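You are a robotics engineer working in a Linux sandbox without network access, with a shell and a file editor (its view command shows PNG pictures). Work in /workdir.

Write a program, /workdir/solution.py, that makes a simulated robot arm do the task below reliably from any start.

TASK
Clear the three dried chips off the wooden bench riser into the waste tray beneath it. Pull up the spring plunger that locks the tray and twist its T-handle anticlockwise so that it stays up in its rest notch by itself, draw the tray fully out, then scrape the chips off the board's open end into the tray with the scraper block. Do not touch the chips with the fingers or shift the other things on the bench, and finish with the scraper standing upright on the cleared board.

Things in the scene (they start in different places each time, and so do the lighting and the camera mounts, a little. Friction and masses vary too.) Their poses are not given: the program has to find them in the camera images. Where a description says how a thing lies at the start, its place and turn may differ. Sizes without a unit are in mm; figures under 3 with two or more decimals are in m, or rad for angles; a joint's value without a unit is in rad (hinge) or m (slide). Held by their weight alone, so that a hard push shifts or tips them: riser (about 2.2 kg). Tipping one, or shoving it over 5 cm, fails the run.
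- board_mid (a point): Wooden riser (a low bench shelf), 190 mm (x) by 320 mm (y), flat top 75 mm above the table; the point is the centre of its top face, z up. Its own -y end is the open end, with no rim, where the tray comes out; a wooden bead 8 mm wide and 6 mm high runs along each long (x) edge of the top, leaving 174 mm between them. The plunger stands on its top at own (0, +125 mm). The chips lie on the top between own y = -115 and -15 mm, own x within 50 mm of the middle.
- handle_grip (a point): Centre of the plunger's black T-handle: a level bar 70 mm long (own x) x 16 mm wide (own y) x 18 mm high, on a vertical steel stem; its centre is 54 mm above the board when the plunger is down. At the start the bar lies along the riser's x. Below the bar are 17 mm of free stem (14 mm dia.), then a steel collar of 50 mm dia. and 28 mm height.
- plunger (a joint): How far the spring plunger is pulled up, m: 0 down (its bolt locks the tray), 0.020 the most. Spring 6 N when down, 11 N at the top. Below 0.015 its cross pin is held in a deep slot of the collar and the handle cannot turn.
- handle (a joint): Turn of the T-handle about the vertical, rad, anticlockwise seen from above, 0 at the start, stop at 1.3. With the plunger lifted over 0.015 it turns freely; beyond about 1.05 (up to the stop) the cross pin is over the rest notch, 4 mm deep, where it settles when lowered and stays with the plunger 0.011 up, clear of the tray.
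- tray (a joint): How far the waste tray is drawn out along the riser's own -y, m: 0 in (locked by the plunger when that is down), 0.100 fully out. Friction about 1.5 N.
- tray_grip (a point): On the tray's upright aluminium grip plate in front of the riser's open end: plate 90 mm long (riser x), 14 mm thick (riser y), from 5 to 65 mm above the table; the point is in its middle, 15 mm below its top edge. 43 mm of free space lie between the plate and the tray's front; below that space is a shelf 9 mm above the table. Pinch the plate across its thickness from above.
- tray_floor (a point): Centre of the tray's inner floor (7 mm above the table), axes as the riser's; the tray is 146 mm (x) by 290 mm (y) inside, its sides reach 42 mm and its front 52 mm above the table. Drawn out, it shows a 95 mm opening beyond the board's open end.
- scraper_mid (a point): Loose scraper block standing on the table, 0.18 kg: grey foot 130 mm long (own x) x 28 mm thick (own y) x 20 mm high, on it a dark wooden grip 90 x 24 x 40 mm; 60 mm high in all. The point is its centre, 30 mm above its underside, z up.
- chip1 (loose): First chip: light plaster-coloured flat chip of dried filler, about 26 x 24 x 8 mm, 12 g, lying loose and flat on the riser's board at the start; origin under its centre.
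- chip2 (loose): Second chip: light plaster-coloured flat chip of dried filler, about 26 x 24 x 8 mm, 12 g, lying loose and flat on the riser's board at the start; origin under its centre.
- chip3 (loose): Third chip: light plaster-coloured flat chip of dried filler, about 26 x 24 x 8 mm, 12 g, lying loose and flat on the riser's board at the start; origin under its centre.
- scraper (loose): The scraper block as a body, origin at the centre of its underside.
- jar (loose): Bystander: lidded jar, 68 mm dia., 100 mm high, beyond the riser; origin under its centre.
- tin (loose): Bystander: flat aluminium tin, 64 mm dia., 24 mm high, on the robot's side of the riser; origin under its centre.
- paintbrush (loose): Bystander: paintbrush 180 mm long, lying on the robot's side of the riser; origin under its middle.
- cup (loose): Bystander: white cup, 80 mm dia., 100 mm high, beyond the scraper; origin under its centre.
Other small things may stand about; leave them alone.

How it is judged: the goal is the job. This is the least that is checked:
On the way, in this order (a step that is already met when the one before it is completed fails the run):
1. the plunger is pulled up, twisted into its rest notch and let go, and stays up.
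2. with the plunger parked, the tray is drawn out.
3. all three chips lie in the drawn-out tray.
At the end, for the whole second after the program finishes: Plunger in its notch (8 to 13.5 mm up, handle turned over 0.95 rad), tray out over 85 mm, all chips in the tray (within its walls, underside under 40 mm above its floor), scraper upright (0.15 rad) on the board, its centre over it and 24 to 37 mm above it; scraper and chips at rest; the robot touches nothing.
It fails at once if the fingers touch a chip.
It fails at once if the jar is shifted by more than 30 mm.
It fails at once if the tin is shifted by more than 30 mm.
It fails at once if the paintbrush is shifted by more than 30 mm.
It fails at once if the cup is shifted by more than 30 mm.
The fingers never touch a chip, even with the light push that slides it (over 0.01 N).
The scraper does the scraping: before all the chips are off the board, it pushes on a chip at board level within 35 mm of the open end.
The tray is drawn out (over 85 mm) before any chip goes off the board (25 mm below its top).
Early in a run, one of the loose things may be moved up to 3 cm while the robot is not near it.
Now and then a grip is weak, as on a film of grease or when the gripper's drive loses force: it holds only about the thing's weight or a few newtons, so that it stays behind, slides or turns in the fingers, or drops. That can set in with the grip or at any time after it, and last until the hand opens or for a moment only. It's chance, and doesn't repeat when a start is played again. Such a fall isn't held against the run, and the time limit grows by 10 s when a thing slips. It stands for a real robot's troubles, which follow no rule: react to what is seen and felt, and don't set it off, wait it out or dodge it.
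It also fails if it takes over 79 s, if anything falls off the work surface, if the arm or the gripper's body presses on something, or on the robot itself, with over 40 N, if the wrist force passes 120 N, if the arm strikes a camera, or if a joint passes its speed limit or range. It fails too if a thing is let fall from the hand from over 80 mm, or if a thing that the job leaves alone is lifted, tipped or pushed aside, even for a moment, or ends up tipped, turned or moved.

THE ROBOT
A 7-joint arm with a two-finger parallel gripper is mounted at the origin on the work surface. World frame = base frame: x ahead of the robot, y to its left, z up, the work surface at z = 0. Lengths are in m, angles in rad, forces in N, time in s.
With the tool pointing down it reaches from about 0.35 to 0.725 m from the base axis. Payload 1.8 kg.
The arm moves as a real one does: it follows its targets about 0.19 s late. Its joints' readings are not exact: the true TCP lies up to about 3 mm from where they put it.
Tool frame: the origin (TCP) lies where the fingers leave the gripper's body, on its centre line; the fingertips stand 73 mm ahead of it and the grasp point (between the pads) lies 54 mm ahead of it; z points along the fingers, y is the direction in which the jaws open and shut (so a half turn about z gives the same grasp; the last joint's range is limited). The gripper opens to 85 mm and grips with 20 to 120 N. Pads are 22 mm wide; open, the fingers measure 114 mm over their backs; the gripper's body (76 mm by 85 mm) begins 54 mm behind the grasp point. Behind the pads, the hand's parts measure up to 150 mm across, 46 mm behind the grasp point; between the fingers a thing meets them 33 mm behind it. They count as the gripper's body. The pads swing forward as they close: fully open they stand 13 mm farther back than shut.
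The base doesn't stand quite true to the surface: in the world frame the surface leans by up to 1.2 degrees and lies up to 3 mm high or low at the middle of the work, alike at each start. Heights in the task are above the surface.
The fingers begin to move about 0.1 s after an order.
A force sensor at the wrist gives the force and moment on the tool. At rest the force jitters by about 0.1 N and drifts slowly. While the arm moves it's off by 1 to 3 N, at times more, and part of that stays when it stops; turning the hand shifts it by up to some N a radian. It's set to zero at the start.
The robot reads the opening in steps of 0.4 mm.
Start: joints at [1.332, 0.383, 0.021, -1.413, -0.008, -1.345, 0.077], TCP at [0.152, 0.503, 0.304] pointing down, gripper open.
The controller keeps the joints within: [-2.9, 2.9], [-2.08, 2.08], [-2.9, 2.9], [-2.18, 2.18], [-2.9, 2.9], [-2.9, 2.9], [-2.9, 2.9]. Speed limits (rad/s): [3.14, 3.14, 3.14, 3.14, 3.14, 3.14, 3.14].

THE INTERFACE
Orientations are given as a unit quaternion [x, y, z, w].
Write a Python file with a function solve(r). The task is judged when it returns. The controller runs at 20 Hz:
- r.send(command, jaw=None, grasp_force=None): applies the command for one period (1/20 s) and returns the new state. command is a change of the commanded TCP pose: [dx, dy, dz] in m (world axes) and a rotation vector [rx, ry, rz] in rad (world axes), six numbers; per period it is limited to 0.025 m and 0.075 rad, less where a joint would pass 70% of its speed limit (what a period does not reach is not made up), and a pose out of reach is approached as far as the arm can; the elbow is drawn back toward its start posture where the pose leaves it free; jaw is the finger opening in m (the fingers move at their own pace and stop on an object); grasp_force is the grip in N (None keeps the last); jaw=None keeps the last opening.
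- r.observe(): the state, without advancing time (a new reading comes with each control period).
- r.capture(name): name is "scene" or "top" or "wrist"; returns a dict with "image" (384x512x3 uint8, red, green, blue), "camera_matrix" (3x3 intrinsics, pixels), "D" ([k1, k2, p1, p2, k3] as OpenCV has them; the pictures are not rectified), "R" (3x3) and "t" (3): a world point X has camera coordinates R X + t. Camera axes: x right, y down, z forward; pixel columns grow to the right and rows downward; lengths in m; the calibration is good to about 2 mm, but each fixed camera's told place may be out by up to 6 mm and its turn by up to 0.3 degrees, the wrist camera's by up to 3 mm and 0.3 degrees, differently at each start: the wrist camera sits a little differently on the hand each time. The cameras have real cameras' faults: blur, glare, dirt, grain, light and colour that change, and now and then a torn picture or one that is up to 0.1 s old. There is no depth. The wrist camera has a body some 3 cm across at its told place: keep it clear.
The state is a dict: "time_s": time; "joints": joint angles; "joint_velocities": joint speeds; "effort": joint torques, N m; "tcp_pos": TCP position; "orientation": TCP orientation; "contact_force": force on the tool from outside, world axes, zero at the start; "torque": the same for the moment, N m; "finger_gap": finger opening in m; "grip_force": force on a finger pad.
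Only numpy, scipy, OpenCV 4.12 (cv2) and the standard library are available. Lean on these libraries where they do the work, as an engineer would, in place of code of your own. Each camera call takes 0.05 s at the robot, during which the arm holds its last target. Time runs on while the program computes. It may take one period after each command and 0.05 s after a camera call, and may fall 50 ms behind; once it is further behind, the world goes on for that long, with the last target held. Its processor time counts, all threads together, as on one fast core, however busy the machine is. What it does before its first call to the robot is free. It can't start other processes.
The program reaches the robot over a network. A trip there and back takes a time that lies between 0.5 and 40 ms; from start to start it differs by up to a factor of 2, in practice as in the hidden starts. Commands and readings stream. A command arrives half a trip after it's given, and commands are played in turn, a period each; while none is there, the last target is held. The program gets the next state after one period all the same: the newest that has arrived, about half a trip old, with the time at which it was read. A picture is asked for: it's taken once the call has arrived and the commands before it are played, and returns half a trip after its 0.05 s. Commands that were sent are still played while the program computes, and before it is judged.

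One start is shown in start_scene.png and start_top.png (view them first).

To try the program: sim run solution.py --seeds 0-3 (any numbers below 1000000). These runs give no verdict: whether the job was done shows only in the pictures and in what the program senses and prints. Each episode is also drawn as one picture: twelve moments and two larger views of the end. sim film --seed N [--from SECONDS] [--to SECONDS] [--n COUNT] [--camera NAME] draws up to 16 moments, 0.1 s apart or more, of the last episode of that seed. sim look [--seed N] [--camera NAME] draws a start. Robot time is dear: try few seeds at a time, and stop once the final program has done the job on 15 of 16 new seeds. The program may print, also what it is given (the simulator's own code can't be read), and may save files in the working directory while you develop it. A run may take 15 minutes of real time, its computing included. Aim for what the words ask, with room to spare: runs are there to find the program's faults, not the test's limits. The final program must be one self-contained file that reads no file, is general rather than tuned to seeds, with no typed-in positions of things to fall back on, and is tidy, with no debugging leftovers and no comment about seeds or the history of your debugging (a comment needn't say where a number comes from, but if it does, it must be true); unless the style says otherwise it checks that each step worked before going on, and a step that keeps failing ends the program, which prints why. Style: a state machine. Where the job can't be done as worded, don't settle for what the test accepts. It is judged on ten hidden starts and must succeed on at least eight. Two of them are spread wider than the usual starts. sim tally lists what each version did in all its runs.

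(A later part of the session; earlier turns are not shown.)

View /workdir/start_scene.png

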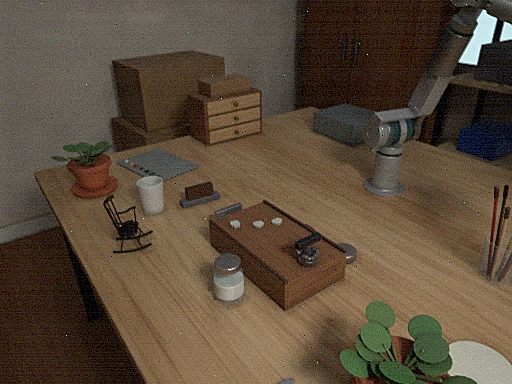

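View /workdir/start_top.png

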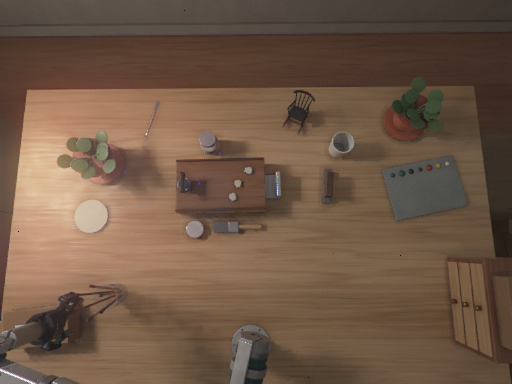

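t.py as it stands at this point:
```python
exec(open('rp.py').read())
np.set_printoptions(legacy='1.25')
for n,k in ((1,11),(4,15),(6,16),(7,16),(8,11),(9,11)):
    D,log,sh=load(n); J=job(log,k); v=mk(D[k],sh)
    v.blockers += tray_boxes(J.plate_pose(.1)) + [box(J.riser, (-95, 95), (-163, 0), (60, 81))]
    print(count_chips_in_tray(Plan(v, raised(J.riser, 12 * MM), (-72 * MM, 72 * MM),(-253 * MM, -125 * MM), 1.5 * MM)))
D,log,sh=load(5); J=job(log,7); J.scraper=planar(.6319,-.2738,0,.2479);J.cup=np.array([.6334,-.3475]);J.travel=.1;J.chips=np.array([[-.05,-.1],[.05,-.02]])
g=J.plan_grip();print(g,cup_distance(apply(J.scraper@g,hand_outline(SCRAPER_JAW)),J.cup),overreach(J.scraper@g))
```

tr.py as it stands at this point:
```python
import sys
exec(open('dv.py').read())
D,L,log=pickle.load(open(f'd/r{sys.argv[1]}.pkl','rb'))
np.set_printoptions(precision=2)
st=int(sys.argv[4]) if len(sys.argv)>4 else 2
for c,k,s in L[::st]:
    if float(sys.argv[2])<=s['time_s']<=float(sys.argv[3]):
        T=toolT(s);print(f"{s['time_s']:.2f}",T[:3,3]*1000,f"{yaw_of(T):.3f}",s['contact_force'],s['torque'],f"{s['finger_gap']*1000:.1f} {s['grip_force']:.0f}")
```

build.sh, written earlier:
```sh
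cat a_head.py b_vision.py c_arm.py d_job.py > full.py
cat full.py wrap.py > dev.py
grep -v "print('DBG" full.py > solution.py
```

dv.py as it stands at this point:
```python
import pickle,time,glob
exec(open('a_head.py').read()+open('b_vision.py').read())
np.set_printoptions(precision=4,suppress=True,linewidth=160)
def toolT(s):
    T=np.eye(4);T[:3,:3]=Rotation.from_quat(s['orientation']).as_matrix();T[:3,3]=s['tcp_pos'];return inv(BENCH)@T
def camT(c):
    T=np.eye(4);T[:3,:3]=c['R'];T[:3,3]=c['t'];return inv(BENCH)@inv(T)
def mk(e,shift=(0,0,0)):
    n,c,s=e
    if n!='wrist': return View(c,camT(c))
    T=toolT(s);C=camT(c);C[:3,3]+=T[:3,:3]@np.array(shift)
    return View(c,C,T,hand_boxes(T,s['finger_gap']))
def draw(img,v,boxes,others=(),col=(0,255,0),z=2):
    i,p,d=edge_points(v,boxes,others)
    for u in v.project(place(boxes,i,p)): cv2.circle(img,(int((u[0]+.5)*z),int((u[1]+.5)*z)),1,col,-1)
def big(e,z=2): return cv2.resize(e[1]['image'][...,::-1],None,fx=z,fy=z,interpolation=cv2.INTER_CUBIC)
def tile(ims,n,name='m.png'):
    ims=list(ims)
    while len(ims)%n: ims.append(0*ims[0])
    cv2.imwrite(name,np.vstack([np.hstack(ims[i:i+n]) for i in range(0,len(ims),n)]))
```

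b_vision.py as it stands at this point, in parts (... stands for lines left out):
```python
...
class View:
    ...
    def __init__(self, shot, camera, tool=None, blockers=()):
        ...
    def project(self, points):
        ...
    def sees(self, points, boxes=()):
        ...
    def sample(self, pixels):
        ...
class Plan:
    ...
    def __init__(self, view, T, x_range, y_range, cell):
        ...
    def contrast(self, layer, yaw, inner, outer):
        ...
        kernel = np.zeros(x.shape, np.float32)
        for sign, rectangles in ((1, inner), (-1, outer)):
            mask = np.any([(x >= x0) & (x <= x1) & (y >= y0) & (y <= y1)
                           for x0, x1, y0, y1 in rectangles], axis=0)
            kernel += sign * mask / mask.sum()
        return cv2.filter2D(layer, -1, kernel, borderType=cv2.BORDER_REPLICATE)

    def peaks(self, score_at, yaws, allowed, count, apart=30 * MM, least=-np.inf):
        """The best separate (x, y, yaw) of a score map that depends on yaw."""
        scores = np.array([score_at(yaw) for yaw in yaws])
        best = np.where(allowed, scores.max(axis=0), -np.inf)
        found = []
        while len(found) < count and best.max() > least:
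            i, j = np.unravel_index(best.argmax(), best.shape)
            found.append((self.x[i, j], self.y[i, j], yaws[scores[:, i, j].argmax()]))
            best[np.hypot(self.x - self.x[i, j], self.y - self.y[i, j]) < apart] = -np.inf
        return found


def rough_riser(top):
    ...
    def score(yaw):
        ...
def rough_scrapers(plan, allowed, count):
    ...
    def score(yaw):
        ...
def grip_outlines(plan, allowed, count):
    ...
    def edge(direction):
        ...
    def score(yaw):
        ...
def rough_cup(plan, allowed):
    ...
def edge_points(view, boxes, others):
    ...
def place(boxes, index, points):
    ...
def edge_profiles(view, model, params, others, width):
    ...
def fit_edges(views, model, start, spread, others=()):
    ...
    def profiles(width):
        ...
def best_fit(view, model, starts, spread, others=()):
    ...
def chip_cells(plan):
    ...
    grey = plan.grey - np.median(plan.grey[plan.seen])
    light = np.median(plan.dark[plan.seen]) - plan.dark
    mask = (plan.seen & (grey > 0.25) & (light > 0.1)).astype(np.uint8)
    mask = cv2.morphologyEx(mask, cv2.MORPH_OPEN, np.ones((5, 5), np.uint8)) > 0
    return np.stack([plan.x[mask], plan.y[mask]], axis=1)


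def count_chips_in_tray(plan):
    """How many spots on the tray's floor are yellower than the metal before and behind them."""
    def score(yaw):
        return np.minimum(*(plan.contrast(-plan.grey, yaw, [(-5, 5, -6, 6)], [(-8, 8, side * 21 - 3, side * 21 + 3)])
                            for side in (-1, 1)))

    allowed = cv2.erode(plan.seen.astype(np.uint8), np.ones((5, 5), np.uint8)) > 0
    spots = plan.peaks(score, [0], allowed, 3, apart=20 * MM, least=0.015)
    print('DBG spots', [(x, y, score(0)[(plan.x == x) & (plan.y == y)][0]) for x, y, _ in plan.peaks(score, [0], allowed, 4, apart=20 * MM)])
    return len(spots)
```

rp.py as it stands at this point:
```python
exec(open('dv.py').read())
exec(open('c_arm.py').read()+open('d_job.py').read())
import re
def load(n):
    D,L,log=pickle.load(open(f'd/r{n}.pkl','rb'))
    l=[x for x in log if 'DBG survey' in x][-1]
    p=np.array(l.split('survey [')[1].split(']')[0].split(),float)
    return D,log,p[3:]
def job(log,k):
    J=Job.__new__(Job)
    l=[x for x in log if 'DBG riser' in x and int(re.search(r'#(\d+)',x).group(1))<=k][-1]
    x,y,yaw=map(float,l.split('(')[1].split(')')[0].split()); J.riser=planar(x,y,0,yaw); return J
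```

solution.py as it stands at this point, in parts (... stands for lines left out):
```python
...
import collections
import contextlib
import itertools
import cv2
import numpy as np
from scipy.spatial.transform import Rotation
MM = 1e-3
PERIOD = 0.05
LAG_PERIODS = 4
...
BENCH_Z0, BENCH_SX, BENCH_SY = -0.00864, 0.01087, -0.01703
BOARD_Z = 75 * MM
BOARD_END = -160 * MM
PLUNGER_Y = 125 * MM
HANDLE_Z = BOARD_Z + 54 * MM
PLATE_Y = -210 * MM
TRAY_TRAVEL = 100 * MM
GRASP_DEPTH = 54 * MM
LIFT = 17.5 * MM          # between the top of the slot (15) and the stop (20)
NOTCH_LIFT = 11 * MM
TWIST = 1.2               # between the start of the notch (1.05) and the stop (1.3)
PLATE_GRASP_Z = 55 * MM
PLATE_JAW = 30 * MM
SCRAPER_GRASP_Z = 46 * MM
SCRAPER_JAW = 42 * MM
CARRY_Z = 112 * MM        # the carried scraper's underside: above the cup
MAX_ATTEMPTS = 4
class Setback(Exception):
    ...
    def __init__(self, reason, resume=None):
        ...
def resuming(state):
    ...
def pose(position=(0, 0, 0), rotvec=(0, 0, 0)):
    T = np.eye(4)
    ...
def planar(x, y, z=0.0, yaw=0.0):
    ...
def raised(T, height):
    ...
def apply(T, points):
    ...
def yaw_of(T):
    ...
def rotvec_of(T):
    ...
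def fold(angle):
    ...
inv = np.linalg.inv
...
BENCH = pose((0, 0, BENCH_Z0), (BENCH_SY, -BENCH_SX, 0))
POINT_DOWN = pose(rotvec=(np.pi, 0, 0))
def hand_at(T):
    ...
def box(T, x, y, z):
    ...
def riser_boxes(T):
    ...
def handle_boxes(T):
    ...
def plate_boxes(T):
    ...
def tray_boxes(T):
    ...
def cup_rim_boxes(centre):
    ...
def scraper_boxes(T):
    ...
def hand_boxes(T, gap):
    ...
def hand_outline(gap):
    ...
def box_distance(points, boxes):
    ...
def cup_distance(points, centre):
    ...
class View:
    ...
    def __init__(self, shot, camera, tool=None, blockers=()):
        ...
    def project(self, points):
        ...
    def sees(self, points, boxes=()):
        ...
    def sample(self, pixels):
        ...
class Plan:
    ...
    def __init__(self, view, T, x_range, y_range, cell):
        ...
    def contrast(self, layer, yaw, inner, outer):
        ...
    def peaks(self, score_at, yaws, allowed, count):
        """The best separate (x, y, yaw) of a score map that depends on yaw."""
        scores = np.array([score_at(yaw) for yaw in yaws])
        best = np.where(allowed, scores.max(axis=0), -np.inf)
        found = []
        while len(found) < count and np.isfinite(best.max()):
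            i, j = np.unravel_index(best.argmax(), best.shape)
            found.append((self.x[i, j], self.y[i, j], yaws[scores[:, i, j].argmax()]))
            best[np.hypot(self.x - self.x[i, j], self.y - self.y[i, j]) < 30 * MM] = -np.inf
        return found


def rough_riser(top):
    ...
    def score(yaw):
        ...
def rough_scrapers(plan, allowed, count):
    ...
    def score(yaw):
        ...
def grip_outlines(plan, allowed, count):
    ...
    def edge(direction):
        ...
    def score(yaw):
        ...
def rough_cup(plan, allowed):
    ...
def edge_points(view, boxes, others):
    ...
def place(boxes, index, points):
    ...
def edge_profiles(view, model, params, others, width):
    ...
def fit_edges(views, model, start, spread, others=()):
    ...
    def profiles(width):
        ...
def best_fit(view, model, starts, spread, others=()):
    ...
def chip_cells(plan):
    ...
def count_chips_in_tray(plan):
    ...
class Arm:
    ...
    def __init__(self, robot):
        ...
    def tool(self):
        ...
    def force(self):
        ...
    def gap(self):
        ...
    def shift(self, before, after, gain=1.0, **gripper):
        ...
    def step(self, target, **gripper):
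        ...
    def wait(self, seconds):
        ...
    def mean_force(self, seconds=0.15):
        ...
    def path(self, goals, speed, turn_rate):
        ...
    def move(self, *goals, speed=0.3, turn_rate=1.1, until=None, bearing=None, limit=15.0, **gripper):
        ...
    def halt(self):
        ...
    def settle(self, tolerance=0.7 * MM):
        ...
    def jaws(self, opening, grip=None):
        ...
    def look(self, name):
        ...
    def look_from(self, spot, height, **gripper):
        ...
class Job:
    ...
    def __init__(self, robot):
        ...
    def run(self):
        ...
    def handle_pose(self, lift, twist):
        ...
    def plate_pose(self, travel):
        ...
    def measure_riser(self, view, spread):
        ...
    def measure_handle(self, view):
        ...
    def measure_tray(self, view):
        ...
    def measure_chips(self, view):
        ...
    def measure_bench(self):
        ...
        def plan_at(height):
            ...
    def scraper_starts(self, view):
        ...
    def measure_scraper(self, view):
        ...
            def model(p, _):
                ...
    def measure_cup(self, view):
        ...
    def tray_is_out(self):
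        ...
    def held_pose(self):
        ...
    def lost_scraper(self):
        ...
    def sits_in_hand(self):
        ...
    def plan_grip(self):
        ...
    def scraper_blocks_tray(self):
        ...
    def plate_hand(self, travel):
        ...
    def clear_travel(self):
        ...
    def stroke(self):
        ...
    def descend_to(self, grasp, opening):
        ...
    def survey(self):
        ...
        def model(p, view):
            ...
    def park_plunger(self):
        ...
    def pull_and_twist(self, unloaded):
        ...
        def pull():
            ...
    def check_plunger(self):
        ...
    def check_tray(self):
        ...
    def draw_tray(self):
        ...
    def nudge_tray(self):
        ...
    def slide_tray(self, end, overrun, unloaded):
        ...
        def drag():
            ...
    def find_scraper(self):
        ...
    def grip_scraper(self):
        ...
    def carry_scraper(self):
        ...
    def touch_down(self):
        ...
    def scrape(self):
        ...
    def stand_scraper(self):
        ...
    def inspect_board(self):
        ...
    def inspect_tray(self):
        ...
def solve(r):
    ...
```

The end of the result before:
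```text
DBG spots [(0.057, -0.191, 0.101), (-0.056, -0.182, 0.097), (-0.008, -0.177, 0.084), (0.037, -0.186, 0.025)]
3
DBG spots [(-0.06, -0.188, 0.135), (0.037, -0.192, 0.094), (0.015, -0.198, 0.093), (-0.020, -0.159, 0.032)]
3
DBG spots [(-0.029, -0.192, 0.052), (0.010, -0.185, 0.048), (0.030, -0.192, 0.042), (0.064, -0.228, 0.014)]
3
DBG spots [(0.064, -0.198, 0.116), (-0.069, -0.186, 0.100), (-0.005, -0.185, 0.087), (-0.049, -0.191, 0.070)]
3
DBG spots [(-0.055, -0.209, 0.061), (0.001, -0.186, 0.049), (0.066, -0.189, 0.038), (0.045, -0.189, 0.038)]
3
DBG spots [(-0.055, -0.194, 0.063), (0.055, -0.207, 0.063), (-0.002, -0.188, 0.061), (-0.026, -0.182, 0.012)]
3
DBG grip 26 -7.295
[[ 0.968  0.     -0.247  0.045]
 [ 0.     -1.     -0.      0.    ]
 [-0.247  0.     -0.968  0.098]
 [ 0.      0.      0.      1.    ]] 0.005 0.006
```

```bash
cd /workdir; python3 - <<'E'
s=open('b_vision.py').read()
a=s.index("def count_chips_in_tray")
s=s[:a]+'''def count_chips_in_tray(plan):
    """How many spots on the tray's floor are yellower than the metal before and behind them."""
    score = np.minimum(*(plan.contrast(-plan.grey, 0, [(-5, 5, -6, 6)], [(-8, 8, y - 3, y + 3)])
                         for y in (-21, 21)))
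    score[cv2.erode(plan.seen.astype(np.uint8), np.ones((5, 5), np.uint8)) == 0] = 0
    summits = score == cv2.dilate(score, np.ones((9, 9), np.uint8))
    print('DBG spots', np.sort(score[summits])[::-1][:5])
    return len(plan.peaks(lambda _: score, [0], summits & (score > max(0.018, 0.3 * score.max())), 3, 18 * MM))


'''
s=s.replace(", least=-np.inf","").replace("best.max() > least","np.isfinite(best.max())")
open('b_vision.py','w').write(s)
E
python3 t.py | head -12; sh build.sh; cat > short.sh <<'E'
grep -vE "DBG (riser|lane|top|survey|bench|pull|lowered|chips 0)"
E
sim run dev.py --seeds 6 | sh short.sh;  sim run dev.py --seeds 10-13 | sh short.sh
```

```text
DBG spots [0.1019 0.0976 0.084  0.0807 0.0123]
3
DBG spots [0.1351 0.0948 0.0937 0.0917 0.0322]
3
DBG spots [0.0522 0.0482 0.0428 0.0146 0.0117]
3
DBG spots [0.1168 0.1004 0.0877 0.0055 0.0021]
3
DBG spots [0.0616 0.0493 0.0389 0.0387 0.0326]
3
DBG spots [0.0639 0.0634 0.0613 0.0126 0.0121]
3
seed 6: ran (74.7 s, 1.07 s of it while the program computed)
  peaks (forces smoothed over 0.04 s; joint_speed as a share of its limit): {'wrist_N': 12.0, 'joint_speed': 0.55}
  printed:
    [11.2 #2] DBG twisted 12.0000 0.0188
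    [13.6 #3] DBG handle 0.0106 1.2065 0.6970
    [15.6 #5] DBG tray 0.0001 0.7639
    [15.6 #5] DBG chips 1452 [-0.056 -0.106] [ 0.052 -0.014]
    [21.2 #5] DBG drawn 0.1005 [-0.2843  1.4826  8.837 ]
    [23.2 #6] DBG tray 0.0983 0.6729
    [24.9 #7] DBG scraper 0.6322 -0.2736 0.0000 0.2470 0.8405
    [24.9 #7] DBG cup [ 0.63 -0.34] [ 0.6334 -0.3467] 0.3435
    [24.9 #7] DBG grip 26 -8.7339
    [28.8 #8] DBG inhand 0.0007 0.0046 0.0483 0.7792
    [29.6 #8] 29.6 s, grip_scraper: the scraper slipped in the fingers
    [31.5 #9] DBG scraper 0.6339 -0.2730 0.0000 0.2695 0.8448
    [31.5 #9] DBG cup [ 0.63 -0.34] [ 0.6336 -0.347 ] 0.3509
    [31.5 #9] DBG grip 26 -4.8535
    [35.3 #10] DBG inhand 0.0005 -0.0008 -0.0290 0.7284
    [39.2 #11] DBG inhand -0.0007 -0.0066 -0.1176 0.8571
    [39.2 #11] 39.3 s, carry_scraper: the scraper has shifted in the fingers
    [42.9 #12] DBG scraper 0.5255 0.2455 0.0750 -0.0538 0.8485
    [42.9 #12] DBG chips 996 [-0.056 -0.106] [ 0.052 -0.08 ]
    [42.9 #12] 43.0 s, inspect_board: there are still chips on the board
    [42.9 #12] DBG grip 0 10.0000
    [46.2 #13] DBG inhand 0.0007 0.0010 0.0156 0.8017
    [47.5 #14] DBG inhand 0.0023 0.0024 0.0415 0.8268
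    [48.7 #14] DBG touchdown 0.0067
    [48.7 #14] 48.7 s, carry_scraper: the scraper does not meet the board as it should
    [52.7 #15] DBG scraper 0.5200 0.1788 0.0750 -0.0430 0.7586
    [52.7 #15] DBG chips 924 [-0.056 -0.106] [ 0.01  -0.008]
    [52.7 #15] 52.7 s, inspect_board: there are still chips on the board
    [52.7 #15] DBG grip 0 10.0000
    [56.1 #16] DBG inhand 0.0004 -0.0088 0.0058 0.8095
    [56.9 #16] 56.9 s, grip_scraper: the scraper slipped in the fingers
    [58.2 #17] DBG scraper 0.5207 0.1802 0.0750 -0.0421 0.7672
    [58.2 #17] DBG grip 0 10.0000
    [60.9 #18] DBG inhand 0.0008 0.0006 0.0053 0.8512
    [62.2 #19] DBG inhand 0.0006 0.0007 0.0043 0.8347
    [63.9 #19] DBG touchdown 0.0002
    [70.2 #20] DBG scraper 0.5218 0.1719 0.0750 -0.0501 0.7414
    [71.5 #21] DBG tray 0.0986 0.5178
    [71.5 #21] DBG spots [0.1036 0.0942 0.0927 0.088  0.0184]
    [71.5 #21] Done: plunger parked, tray out, chips in the tray, scraper standing on the board.
    [73.3 #22] cup after [ 0.6336 -0.347 ] [ 0.6337 -0.3469] 0.3733
    saved 10
seed 6 drawn, picture: /workdir/pics/film_19_6.png
1 run
seed 10: ran (43.61 s, 0.91 s of it while the program computed)
  peaks (forces smoothed over 0.04 s; joint_speed as a share of its limit): {'wrist_N': 11.96, 'joint_speed': 0.36}
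  printed:
    [10.9 #2] DBG twisted 11.6148 0.0181
    [13.5 #3] DBG handle 0.0104 1.2129 0.7475
    [15.5 #5] DBG tray -0.0004 0.6875
    [15.5 #5] DBG chips 1516 [-0.056 -0.054] [ 0.052 -0.016]
    [20.7 #5] DBG drawn 0.1025 [-1.1627  4.5794  5.3586]
    [22.8 #6] DBG tray 0.0999 0.7772
    [24.5 #7] DBG scraper 0.5079 -0.4308 0.0000 0.4136 0.9009
    [24.5 #7] DBG grip 0 10.0000
    [27.7 #8] DBG inhand -0.0002 0.0012 -0.0009 0.8739
    [31.8 #9] DBG inhand 0.0001 0.0029 0.0101 0.7881
    [33.5 #9] DBG touchdown -0.0003
    [40.8 #10] DBG scraper 0.5031 0.0556 0.0750 -0.1627 0.8276
    [42.1 #11] DBG tray 0.1004 0.6057
    [42.1 #11] DBG spots [0.1098 0.0899 0.0522 0.0161 0.0159]
    [42.1 #11] Done: plunger parked, tray out, chips in the tray, scraper standing on the board.
    saved 11
seed 11: ran (53.53 s, 1.72 s of it while the program computed)
  peaks (forces smoothed over 0.04 s; joint_speed as a share of its limit): {'wrist_N': 11.9, 'joint_speed': 0.35}
  printed:
    [12.1 #2] DBG twisted 11.7552 0.0188
    [14.7 #3] DBG handle 0.0079 1.2151 0.7576
    [16.7 #5] DBG tray -0.0003 0.7222
    [16.7 #5] DBG chips 1608 [-0.054 -0.094] [ 0.058 -0.044]
    [18.2 #6] DBG scraper 0.4090 -0.3152 0.0000 -0.1699 0.9009
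    [18.2 #6] DBG grip 0 10.0000
    [21.3 #7] DBG inhand 0.0009 0.0001 -0.0034 0.8319
    [24.3 #8] DBG inhand 0.0006 0.0008 -0.0015 0.8319
    [26.0 #8] DBG touchdown -0.0004
    [29.1 #9] DBG tray -0.0004 0.7569
    [34.7 #9] DBG drawn 0.1006 [-0.547   1.7944  6.58  ]
    [36.8 #10] DBG tray 0.0987 0.7565
    [38.1 #11] DBG scraper 0.4742 0.0248 0.0750 -0.2296 0.6034
    [38.1 #11] DBG scraper 0.4742 0.0248 0.0750 -0.2294 0.5948
    [38.1 #11] DBG scraper 0.4924 -0.1070 0.0750 -0.2342 0.2092
    [38.1 #11] DBG scraper 0.4958 0.0819 0.0750 1.3077 0.3724
    [38.1 #11] DBG scraper 0.5082 0.1235 0.0750 -1.5353 0.2089
    [38.1 #11] DBG scraper 0.4656 0.1669 0.0750 -0.2959 0.3802
    [38.1 #11] DBG scraper 0.3692 -0.0192 0.0750 1.3408 0.3589
    [38.1 #11] DBG scraper 0.3323 0.0493 0.0000 1.3390 0.3807
    [38.1 #11] DBG scraper 0.3596 0.1193 0.0000 1.3353 0.3984
    [38.1 #11] DBG scraper 0.3481 -0.0580 0.0000 -1.7832 0.4775
    [38.1 #11] DBG scraper 0.3362 0.0114 0.0000 -1.7747 0.2488
    [38.1 #11] DBG scraper 0.3491 0.0701 0.0000 1.3269 0.3424
    [38.1 #11] DBG scraper 0.3427 -0.0226 0.0000 -1.2657 0.2030
    [38.1 #11] DBG grip 0 10.0000
    [41.5 #12] DBG inhand 0.0005 -0.0000 0.0008 0.8487
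    [42.4 #13] DBG inhand 0.0005 0.0005 0.0019 0.8512
    [43.8 #13] DBG touchdown -0.0002
    [50.7 #14] DBG scraper 0.4639 -0.0179 0.0750 -0.2332 0.8017
    [52.0 #15] DBG tray 0.0994 0.5344
    [52.0 #15] DBG spots [0.0584 0.0579 0.0563 0.0237 0.0215]
    [52.0 #15] Done: plunger parked, tray out, chips in the tray, scraper standing on the board.
    saved 14
seed 12: ran (46.84 s, 1.24 s of it while the program computed)
  peaks (forces smoothed over 0.04 s; joint_speed as a share of its limit): {'wrist_N': 12.03, 'joint_speed': 0.35}
  printed:
    [11.5 #2] DBG twisted 12.0452 0.0188
    [13.8 #3] DBG handle 0.0074 1.2155 0.7778
    [15.9 #5] DBG tray 0.0006 0.5903
    [15.9 #5] DBG chips 1644 [-0.054 -0.096] [ 0.056 -0.018]
    [21.4 #5] DBG drawn 0.1006 [-2.3391  1.9604  7.5841]
    [23.5 #6] DBG tray 0.0990 0.5760
    [25.2 #7] DBG scraper 0.3779 -0.2984 0.0000 -0.1176 0.8405
    [25.2 #7] DBG grip 0 10.0000
    [28.0 #8] DBG inhand 0.0002 0.0008 0.0021 0.8739
    [31.9 #9] DBG inhand -0.0015 0.0012 -0.0040 0.8017
    [33.6 #9] DBG touchdown 0.0002
    [40.6 #10] DBG scraper 0.5659 0.1214 0.0750 -0.1549 0.8578
    [42.0 #11] DBG tray 0.0993 0.6176
    [42.0 #11] DBG spots [0.0432 0.0247 0.0081 0.0078 0.0071]
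    [42.0 #11] 42.0 s, inspect_tray: only 2 of the chips are seen in the tray
    [43.1 #12] DBG tray 0.0994 0.5606
    [43.1 #12] DBG spots [0.0409 0.0172 0.013  0.0097 0.006 ]
    [43.1 #12] 43.1 s, inspect_tray: only 1 of the chips are seen in the tray
    [44.2 #13] DBG tray 0.0993 0.6437
    [44.2 #13] DBG spots [0.0373 0.0154 0.0128 0.0101 0.0073]
    [44.2 #13] 44.3 s, inspect_tray: only 1 of the chips are seen in the tray
    [45.3 #14] DBG tray 0.0993 0.6342
    [45.3 #14] DBG spots [0.039  0.0197 0.0149 0.0114 0.0081]
    [45.3 #14] 45.4 s, inspect_tray: only 2 of the chips are seen in the tray
    [45.3 #14] Stopping: inspect_tray failed 4 times, lastly because only 2 of the chips are seen in the tray.
    saved 13
seed 13: ran (45.05 s, 0.91 s of it while the program computed)
  peaks (forces smoothed over 0.04 s; joint_speed as a share of its limit): {'wrist_N': 12.02, 'joint_speed': 0.36}
  printed:
    [11.5 #2] DBG twisted 12.0288 0.0190
    [13.9 #3] DBG handle 0.0063 1.2134 0.7273
    [15.9 #5] DBG tray 0.0008 0.6528
    [15.9 #5] DBG chips 1600 [-0.052 -0.106] [ 0.058 -0.014]
    [21.5 #5] DBG drawn 0.1000 [-1.7314  1.8986  5.9958]
    [23.9 #6] DBG tray 0.0988 0.7754
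    [26.2 #7] DBG scraper 0.4568 -0.3737 0.0000 -0.7976 0.9224
    [26.2 #7] DBG grip 0 10.0000
    [28.9 #8] DBG inhand 0.0003 -0.0005 -0.0189 0.6807
    [33.3 #9] DBG inhand 0.0009 0.0027 -0.0034 0.7395
    [35.1 #9] DBG touchdown -0.0005
    [42.2 #10] DBG scraper 0.5914 0.1679 0.0750 -0.1075 0.8491
    [43.6 #11] DBG tray 0.0984 0.5677
    [43.6 #11] DBG spots [0.0889 0.0871 0.0849 0.0159 0.0109]
    [43.6 #11] Done: plunger parked, tray out, chips in the tray, scraper standing on the board.
    saved 12
seed 10 drawn, picture: /workdir/pics/film_23_10.png
seed 11 drawn, picture: /workdir/pics/film_23_11.png
seed 12 drawn, picture: /workdir/pics/film_23_12.png
seed 13 drawn, picture: /workdir/pics/film_23_13.png
4 run
```

```bash
cd /workdir; python3 tr.py 10 45.2 50.5 2; echo; python3 tr.py 10 54.5 57 2; python3 - <<'E'
exec(open('dv.py').read())
ims=[]
for n,ks in ((10,[8,10,11,12,13,14,15,16,17,21]),(13,[11]),(14,[11])):
    D,L,log=pickle.load(open(f'd/r{n}.pkl','rb')); ims+=[big(D[k],1) for k in ks]
tile(ims,4)
E
```

View /workdir/m.png

```text
45.27 [525.48 245.44 174.71] -0.054 [ 1.88 -2.91  0.49] [-0.08 -0.05  0.11] 37.8 0
45.37 [525.43 245.39 174.63] -0.054 [ 1.77 -2.88  0.36] [-0.08 -0.05  0.12] 31.9 0
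45.47 [525.48 244.85 174.93] -0.053 [ 1.83 -2.65  3.28] [-0.05  0.04  0.11] 22.9 99
45.57 [525.46 244.9  174.96] -0.053 [ 1.7  -2.86  4.68] [-0.03  0.01  0.11] 22.9 99
45.67 [525.45 244.85 174.95] -0.053 [ 1.88 -3.01  3.8 ] [-0.07 -0.03  0.11] 22.9 99
45.77 [525.45 244.85 174.94] -0.053 [ 2.11 -3.12  3.3 ] [-0.09 -0.07  0.12] 22.9 99
45.87 [523.97 244.85 175.39] -0.055 [ 2.3  -3.23 -1.7 ] [-0.09 -0.15  0.12] 22.9 98
45.97 [521.9  245.14 178.36] -0.056 [ 1.33 -2.46 -2.3 ] [-0.03 -0.01  0.11] 22.9 98
46.07 [523.99 245.13 182.17] -0.054 [ 1.85 -2.91 -1.89] [-0.11 -0.07  0.12] 22.9 98
46.17 [524.92 246.19 184.25] -0.054 [ 1.68 -2.74 -1.78] [-0.07 -0.04  0.11] 22.9 98
46.32 [525.11 245.64 185.83] -0.054 [ 1.8  -3.07 -2.31] [-0.06 -0.05  0.11] 22.9 98
46.42 [525.   245.54 188.65] -0.054 [ 1.8  -2.85 -2.56] [-0.07 -0.03  0.11] 22.9 98
46.52 [524.55 244.83 194.59] -0.051 [ 1.87 -2.75 -2.32] [-0.03 -0.06  0.11] 22.9 98
46.62 [523.68 240.73 202.43] -0.046 [ 1.36 -2.71 -2.35] [-0.05 -0.02  0.11] 22.9 98
46.72 [523.87 231.89 209.73] -0.044 [ 1.62 -0.53 -1.75] [ 0.11 -0.05  0.1 ] 22.9 98
46.82 [523.24 211.52 211.89] -0.046 [ 1.9  -3.25 -1.53] [-0.1  -0.05  0.11] 22.9 98
46.92 [522.55 190.83 212.24] -0.053 [ 1.91 -5.58 -2.82] [-0.36  0.05  0.1 ] 22.9 98
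47.02 [521.69 179.88 212.41] -0.059 [ 1.3  -4.73 -1.8 ] [-0.24  0.05  0.1 ] 22.9 98
47.12 [520.26 178.67 212.02] -0.053 [ 1.83 -4.19 -2.27] [-0.19 -0.05  0.12] 22.9 98
47.22 [518.69 182.76 211.33] -0.047 [ 1.3  -1.81 -2.4 ] [0.06 0.01 0.1 ] 22.9 98
47.32 [518.54 182.48 211.61] -0.044 [ 1.54 -2.42 -2.  ] [-0.   -0.04  0.11] 22.9 98
47.42 [519.1  179.9  211.51] -0.045 [ 1.82 -3.15 -1.66] [-0.11 -0.05  0.12] 22.9 98
47.58 [519.59 177.23 211.6 ] -0.050 [ 1.59 -2.98 -1.88] [-0.09 -0.05  0.13] 22.9 98
47.67 [519.27 177.59 211.1 ] -0.050 [ 1.65 -2.89 -1.82] [-0.06 -0.01  0.11] 22.9 98
47.77 [519.79 176.79 209.48] -0.050 [ 1.86 -2.96 -0.94] [-0.1  -0.06  0.11] 22.9 98
47.88 [519.65 177.08 203.22] -0.050 [ 1.8  -2.74 -1.75] [-0.08 -0.02  0.1 ] 22.9 98
47.98 [519.56 177.18 195.28] -0.050 [ 1.9  -3.06 -1.96] [-0.07 -0.05  0.11] 22.9 98
48.08 [519.27 177.54 188.32] -0.049 [ 2.   -2.66 -2.25] [-0.07 -0.03  0.1 ] 22.9 98
48.17 [519.21 177.74 184.44] -0.049 [ 1.72 -2.75 -2.12] [-0.07 -0.04  0.11] 22.9 98
48.27 [519.25 177.88 182.88] -0.048 [ 1.55 -2.93 -0.67] [-0.08 -0.02  0.12] 22.9 98
48.38 [519.23 177.71 182.69] -0.048 [ 1.39 -2.67  1.29] [-0.03 -0.01  0.11] 22.9 98
48.48 [519.39 177.35 182.37] -0.043 [ 0.35 -3.18  4.61] [-0.13  0.27  0.1 ] 22.9 99
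48.58 [519.52 176.62 182.12] -0.044 [-0.01 -3.78  5.08] [-0.27  0.38  0.12] 22.9 99
48.67 [520.1  176.02 181.72] -0.045 [ 2.2  -4.25  0.47] [-0.28 -0.09  0.1 ] 22.9 99
48.77 [518.38 179.75 180.33] -0.051 [ 1.13 -1.82 -2.35] [0.05 0.03 0.11] 22.9 98
48.88 [518.59 179.35 180.69] -0.046 [ 2.03 -2.91 -1.75] [-0.09 -0.07  0.12] 22.9 99
48.98 [519.05 177.4  180.74] -0.048 [ 1.91 -3.17 -1.92] [-0.11 -0.06  0.11] 22.9 99
49.08 [518.83 177.72 180.65] -0.047 [ 1.68 -2.75 -2.15] [-0.09 -0.04  0.11] 22.9 99
49.17 [518.75 178.03 180.66] -0.046 [ 1.68 -3.25 -1.6 ] [-0.1  -0.04  0.12] 22.9 99
49.27 [519.79 177.26 179.72] -0.046 [ 2.25 -3.47 -1.65] [-0.18 -0.1   0.1 ] 22.9 99
49.38 [519.3  178.41 177.7 ] -0.047 [ 1.99 -2.59 -1.97] [-0.06 -0.03  0.11] 22.9 99
49.48 [519.54 177.51 175.89] -0.047 [ 1.88 -3.37 -1.72] [-0.14 -0.06  0.11] 22.9 99
49.58 [519.56 177.71 174.96] -0.046 [ 1.73 -2.85  3.27] [-0.04  0.01  0.11] 22.9 99
49.67 [519.57 177.63 174.91] -0.047 [-0.54 -3.03  9.25] [-0.03  0.41  0.11] 22.9 100
49.77 [519.57 177.66 174.9 ] -0.047 [-0.89 -3.01  9.68] [-0.02  0.45  0.13] 22.9 100
49.88 [519.56 177.62 174.9 ] -0.047 [-0.87 -2.99  9.62] [-0.    0.44  0.15] 22.9 100
49.98 [519.55 177.67 174.91] -0.046 [-0.21 -2.88  9.11] [0.   0.35 0.11] 22.9 100
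50.08 [519.77 177.48 174.27] -0.046 [ 1.8  -2.86  1.03] [-0.09 -0.03  0.11] 35.9 0
50.17 [519.85 177.76 174.13] -0.047 [ 1.61 -2.52  0.55] [-0.06 -0.03  0.11] 37.8 0
50.27 [519.61 177.47 174.11] -0.047 [ 1.66 -2.58  0.33] [-0.06 -0.02  0.1 ] 37.8 0
50.38 [519.11 177.17 174.12] -0.046 [ 2.51 -2.52  0.15] [-0.04 -0.09  0.12] 37.8 0
50.48 [517.21 176.61 179.23] -0.047 [ 1.59 -2.41 -1.01] [-0.06 -0.04  0.1 ] 37.8 0

54.58 [519.75 180.28 175.11] -0.041 [ 1.73 -2.75  0.36] [-0.06 -0.05  0.11] 37.8 0
54.67 [519.72 179.97 174.88] -0.041 [ 1.54 -2.91  0.51] [-0.09 -0.04  0.11] 37.8 0
54.77 [519.69 179.85 174.74] -0.041 [ 1.77 -2.87  0.5 ] [-0.08 -0.05  0.11] 37.8 0
54.88 [519.69 179.75 174.65] -0.041 [ 1.79 -2.87  0.5 ] [-0.07 -0.05  0.11] 37.8 0
54.98 [519.7  179.59 174.65] -0.041 [ 1.76 -3.02  0.45] [-0.09 -0.06  0.11] 37.8 0
55.08 [519.77 179.29 174.65] -0.042 [ 1.75 -2.9   0.53] [-0.08 -0.03  0.1 ] 37.8 0
55.17 [519.92 178.84 174.67] -0.043 [ 1.83 -3.05  0.47] [-0.08 -0.05  0.1 ] 37.8 0
55.27 [519.99 178.6  174.66] -0.043 [ 1.96 -2.9   0.39] [-0.07 -0.03  0.11] 37.8 0
55.38 [520.03 178.17 174.75] -0.045 [ 1.69 -2.71  1.59] [-0.2  -0.07  0.11] 24.8 1
55.48 [520.13 178.03 174.97] -0.046 [ 1.68 -2.76  4.54] [-0.  -0.   0.1] 22.9 99
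55.58 [520.12 178.03 174.97] -0.046 [ 1.6  -2.89  4.19] [-0.02 -0.01  0.11] 22.9 99
55.67 [520.09 178.05 174.75] -0.046 [ 2.79 -2.86  0.26] [-0.04 -0.2   0.1 ] 23.6 21
55.77 [518.47 177.81 174.79] -0.050 [ 2.14 -2.6  -0.56] [-0.04 -0.13  0.11] 23.6 16
55.88 [517.94 177.79 177.8 ] -0.050 [ 1.46 -2.73 -0.67] [-0.06 -0.02  0.1 ] 23.6 14
55.98 [518.88 177.72 182.03] -0.048 [ 1.66 -2.63 -0.13] [-0.09 -0.03  0.11] 23.6 12
56.08 [519.2  177.72 184.42] -0.047 [ 1.64 -2.86 -0.56] [-0.1  -0.03  0.11] 23.6 13
56.23 [519.26 177.77 185.85] -0.046 [ 1.7  -2.98 -0.76] [-0.1  -0.03  0.11] 23.6 16
56.33 [519.26 177.78 185.99] -0.045 [ 1.64 -3.04 -0.49] [-0.09 -0.03  0.09] 23.6 16
56.43 [520.94 178.43 186.03] -0.045 [ 1.63 -2.69  0.01] [-0.1   0.02  0.11] 23.6 16
56.53 [522.6  178.71 184.27] -0.044 [ 1.66 -2.77  2.25] [-0.05 -0.05  0.11] 23.6 17
56.63 [522.53 178.7  180.43] -0.044 [ 1.76 -2.73  2.18] [-0.04 -0.05  0.11] 23.6 19
56.73 [521.55 178.36 177.31] -0.045 [ 2.1  -2.68  0.32] [-0.08 -0.04  0.1 ] 36.6 0
56.83 [520.89 177.82 176.02] -0.045 [ 1.78 -2.94  0.42] [-0.09 -0.05  0.11] 37.8 0
56.93 [520.68 177.83 175.47] -0.044 [ 1.8  -2.74  0.6 ] [-0.09 -0.05  0.11] 37.8 0
```

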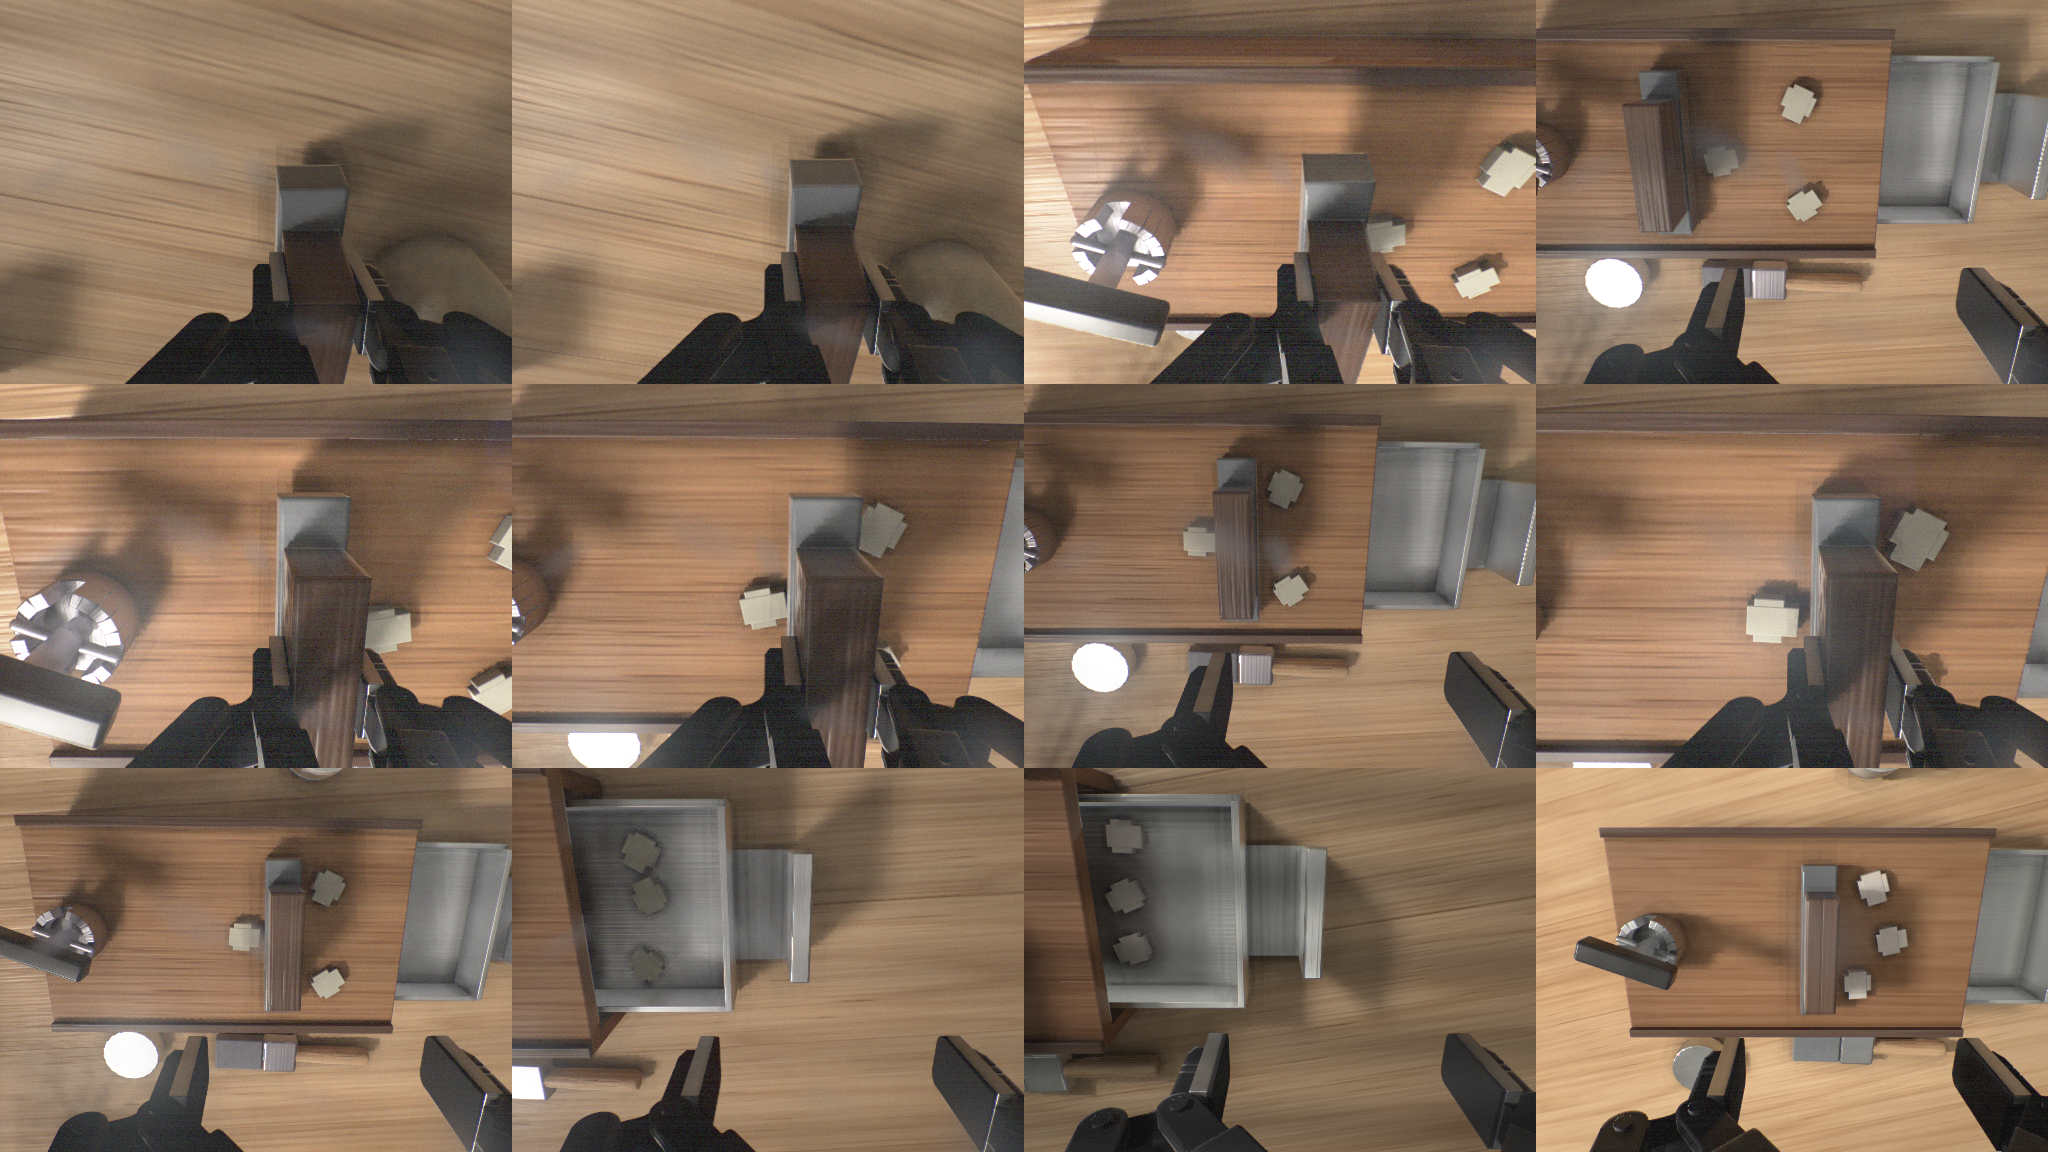

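```bash
cd /workdir; cat > t.py <<'E'
exec(open('rp.py').read())
np.set_printoptions(legacy='1.25',precision=3)
num=lambda l:int(re.search(r'#(\d+)',l).group(1))
ims=[]
for n in range(15):
    D,log,sh=load(n); L=pickle.load(open(f'd/r{n}.pkl','rb'))[1]
    # weak grips
    o=0;ev=[]
    for c,k,s in L:
        if k.get('grasp_force'): o=k['grasp_force']
        if k.get('jaw') is not None: j=k['jaw']
        if o and j==0 and 0.012<s['finger_gap']<.0245 and s['grip_force']<.6*o: ev.append(round(s['time_s'],2))
    out=[]
    for l in log:
        if 'DBG chips' in l:
            k=num(l);J=job(log,k);v=mk(D[k],sh)
            sc=[x for x in log if 'DBG scraper' in x and num(x)==k]
            if sc: v.blockers+=[box(J.riser,(-75,75),(-82,-38),(75,140))]
            pl=Plan(v, J.riser @ planar(0, 0, BOARD_Z + 6 * MM), (-86 * MM, 86 * MM),(BOARD_END + 2 * MM, 70 * MM), 2 * MM)
            g=np.where(pl.seen,pl.grey-np.median(pl.grey[pl.seen]),0).astype(np.float32)
            g=cv2.erode(g,np.ones((5,5)))
            pk=pl.peaks(lambda _:g,[0],pl.seen,4,.022)
            out.append(np.array([g[(pl.x==x)&(pl.y==y)][0] for x,y,_ in pk]))
    print(n,ev[:8],*out)
    s=''
    for l in log:
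        if 'DBG inhand' in l:
            k=num(l);v=mk(D[k],sh)
            grip=hand_at(planar(0,0,.046))
            if n==1: grip=hand_at(pose((.03,0,.046),(0,.3,0)))
            if n==5: grip=hand_at(pose((.03,0,.046),(0,.5,0)))
            if n==10 and k<12: grip=hand_at(pose((.032,0,.046),(0,.25,0)))
            held=v.tool@inv(grip)
            p,q=fit_edges([v],lambda p,_:scraper_boxes(held@planar(*p)),np.zeros(3),(.003,.0015,.008)); s+=f' {p[0]*1e3:.1f},{p[2]*1e3:.1f}/{q:.2f}'
    print('    inhand',s)
    for l in log:
        if ('DBG spots' in l or 'DBG areas' in l):
            k=num(l);J=job(log,k);v=mk(D[k],sh)
            v.blockers += tray_boxes(J.plate_pose(.1)) + [box(J.riser, (-95, 95), (-163, 0), (60, 81))]
            plan=Plan(v, raised(J.riser, 12 * MM), (-72 * MM, 72 * MM),(-253 * MM, -125 * MM), 1.5 * MM)
            col = np.minimum(*(plan.contrast(-plan.grey, 0, [(-5, 5, -6, 6)], [(-8, 8, y - 3, y + 3)]) for y in (-21, 21)))
            sl=np.abs(cv2.Sobel(plan.dark,-1,0,1,ksize=1)*0+cv2.Sobel(plan.dark,-1,1,0)/8); e=np.minimum(sl,.04)/.04
            ed=np.minimum(*(plan.contrast(e,0,[(-8,8,y-4,y+4)],[(-5,5,-4,4)]) for y in (-12,12)))
            ok=cv2.erode(plan.seen.astype(np.uint8), np.ones((5, 5), np.uint8))>0
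            sc=cv2.GaussianBlur(col*10+np.maximum(ed,0)*1.5,(0,0),1)*ok
            su=sc==cv2.dilate(sc,np.ones((11,11),np.uint8))
            pk=plan.peaks(lambda _:sc,[0],su,5,.019)
            print('    tray',np.array([sc[(plan.x==x)&(plan.y==y)][0] for x,y,_ in pk]));break
E
python3 t.py
```

```text
0 [7.91, 18.14] [0.473 0.469 0.46  0.169] [0.22  0.181 0.173 0.173]
    inhand  -0.3,0.4/0.91 0.0,1.3/0.87
1 [7.31, 7.36, 17.24, 17.29] [0.423 0.352 0.336 0.335] [0.38  0.294 0.239 0.148]
    inhand  -0.8,-1.1/0.72 -2.2,-1.6/0.70
2 [8.15, 18.65] [0.382 0.38  0.38  0.052]
    inhand  -1.3,-1.3/0.90 -0.6,-1.1/0.76
3 [8.14, 18.78, 24.65] [0.357 0.352 0.348 0.149]
    inhand  0.1,-0.0/0.90 0.4,0.6/0.73
4 [7.86, 18.88, 24.04, 24.09] [0.33  0.325 0.323 0.103] [0.094 0.048 0.044 0.039]
    inhand  -1.2,0.1/0.79 -1.1,0.4/0.73
5 [7.61, 7.66, 18.26, 18.31] [0.372 0.34  0.339 0.335]
    inhand  -1.8,7.4/0.69 -1.5,-7.9/0.79 -1.4,-5.5/0.75 -1.2,-3.0/0.84
6 [7.98, 8.03, 31.31, 31.36] [0.378 0.378 0.376 0.109] [0.057 0.056 0.05  0.045]
    inhand  -0.2,-0.3/0.73 0.3,1.2/0.75 0.8,1.2/0.68 1.1,1.7/0.70
    tray [1.19  1.145 1.058 0.621 0.598]
7 [8.12, 8.17, 31.62, 31.68, 36.78] [0.352 0.345 0.345 0.226] [0.211 0.161 0.125 0.079]
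    inhand  -0.7,0.1/0.73 -0.4,1.2/0.76 0.3,0.7/0.76 0.6,1.4/0.75
    tray [1.581 1.49  1.038 0.332 0.273]
8 [7.4, 18.07] [0.374 0.37  0.37  0.107] [0.09  0.072 0.06  0.059]
    inhand  -0.0,0.2/0.81 0.2,-0.5/0.80
    tray [1.212 1.144 0.957 0.575 0.286]
9 [7.76, 7.81, 18.68, 18.73] [0.323 0.321 0.319 0.073] [0.257 0.227 0.117 0.103]
    inhand  -1.0,0.2/0.88 -0.8,0.8/0.84
    tray [1.602 1.315 1.231 0.826 0.386]
10 [7.63, 7.68, 18.33, 18.38, 55.67, 55.73, 55.77, 55.83] [0.385 0.334 0.334 0.334] [0.449 0.414 0.368 0.367] [0.422 0.353 0.344 0.342] [0.405 0.359 0.303 0.281]
    inhand  -2.0,-1.3/0.69 2.6,1.6/0.72 2.3,-1.7/0.73 1.5,0.3/0.76 1.0,1.1/0.79 -0.1,-9.0/0.82 1.0,0.3/0.89 0.7,0.4/0.86
    tray [1.713 1.645 1.574 0.549 0.498]
11 [7.49, 7.54, 17.88, 17.93] [0.385 0.382 0.382 0.129] [0.123 0.109 0.074 0.062]
    inhand  -0.2,1.4/0.87 -0.4,1.7/0.73
    tray [1.773 1.646 1.255 0.333 0.293]
12 [7.92, 7.97, 18.62, 18.67] [0.391 0.39  0.385 0.152] [0.121 0.118 0.075 0.067]
    inhand  -3.2,-0.5/0.75 0.0,3.2/0.76
    tray [1.642 1.558 1.479 0.382 0.35 ]
13 [7.93, 18.64] [0.418 0.417 0.417 0.044] [0.056 0.05  0.044 0.039]
    inhand  -0.2,0.5/0.84 1.2,1.6/0.83
    tray [0.947 0.569 0.545 0.219 0.173]
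14 [8.58, 8.63, 31.85, 31.9] [0.415 0.414 0.411 0.058] [0.142 0.142 0.126 0.099]
    inhand  -0.2,0.5/0.83 0.2,0.9/0.83 0.8,-0.2/0.84 1.0,0.1/0.86
    tray [1.389 1.304 1.255 0.249 0.221]
```

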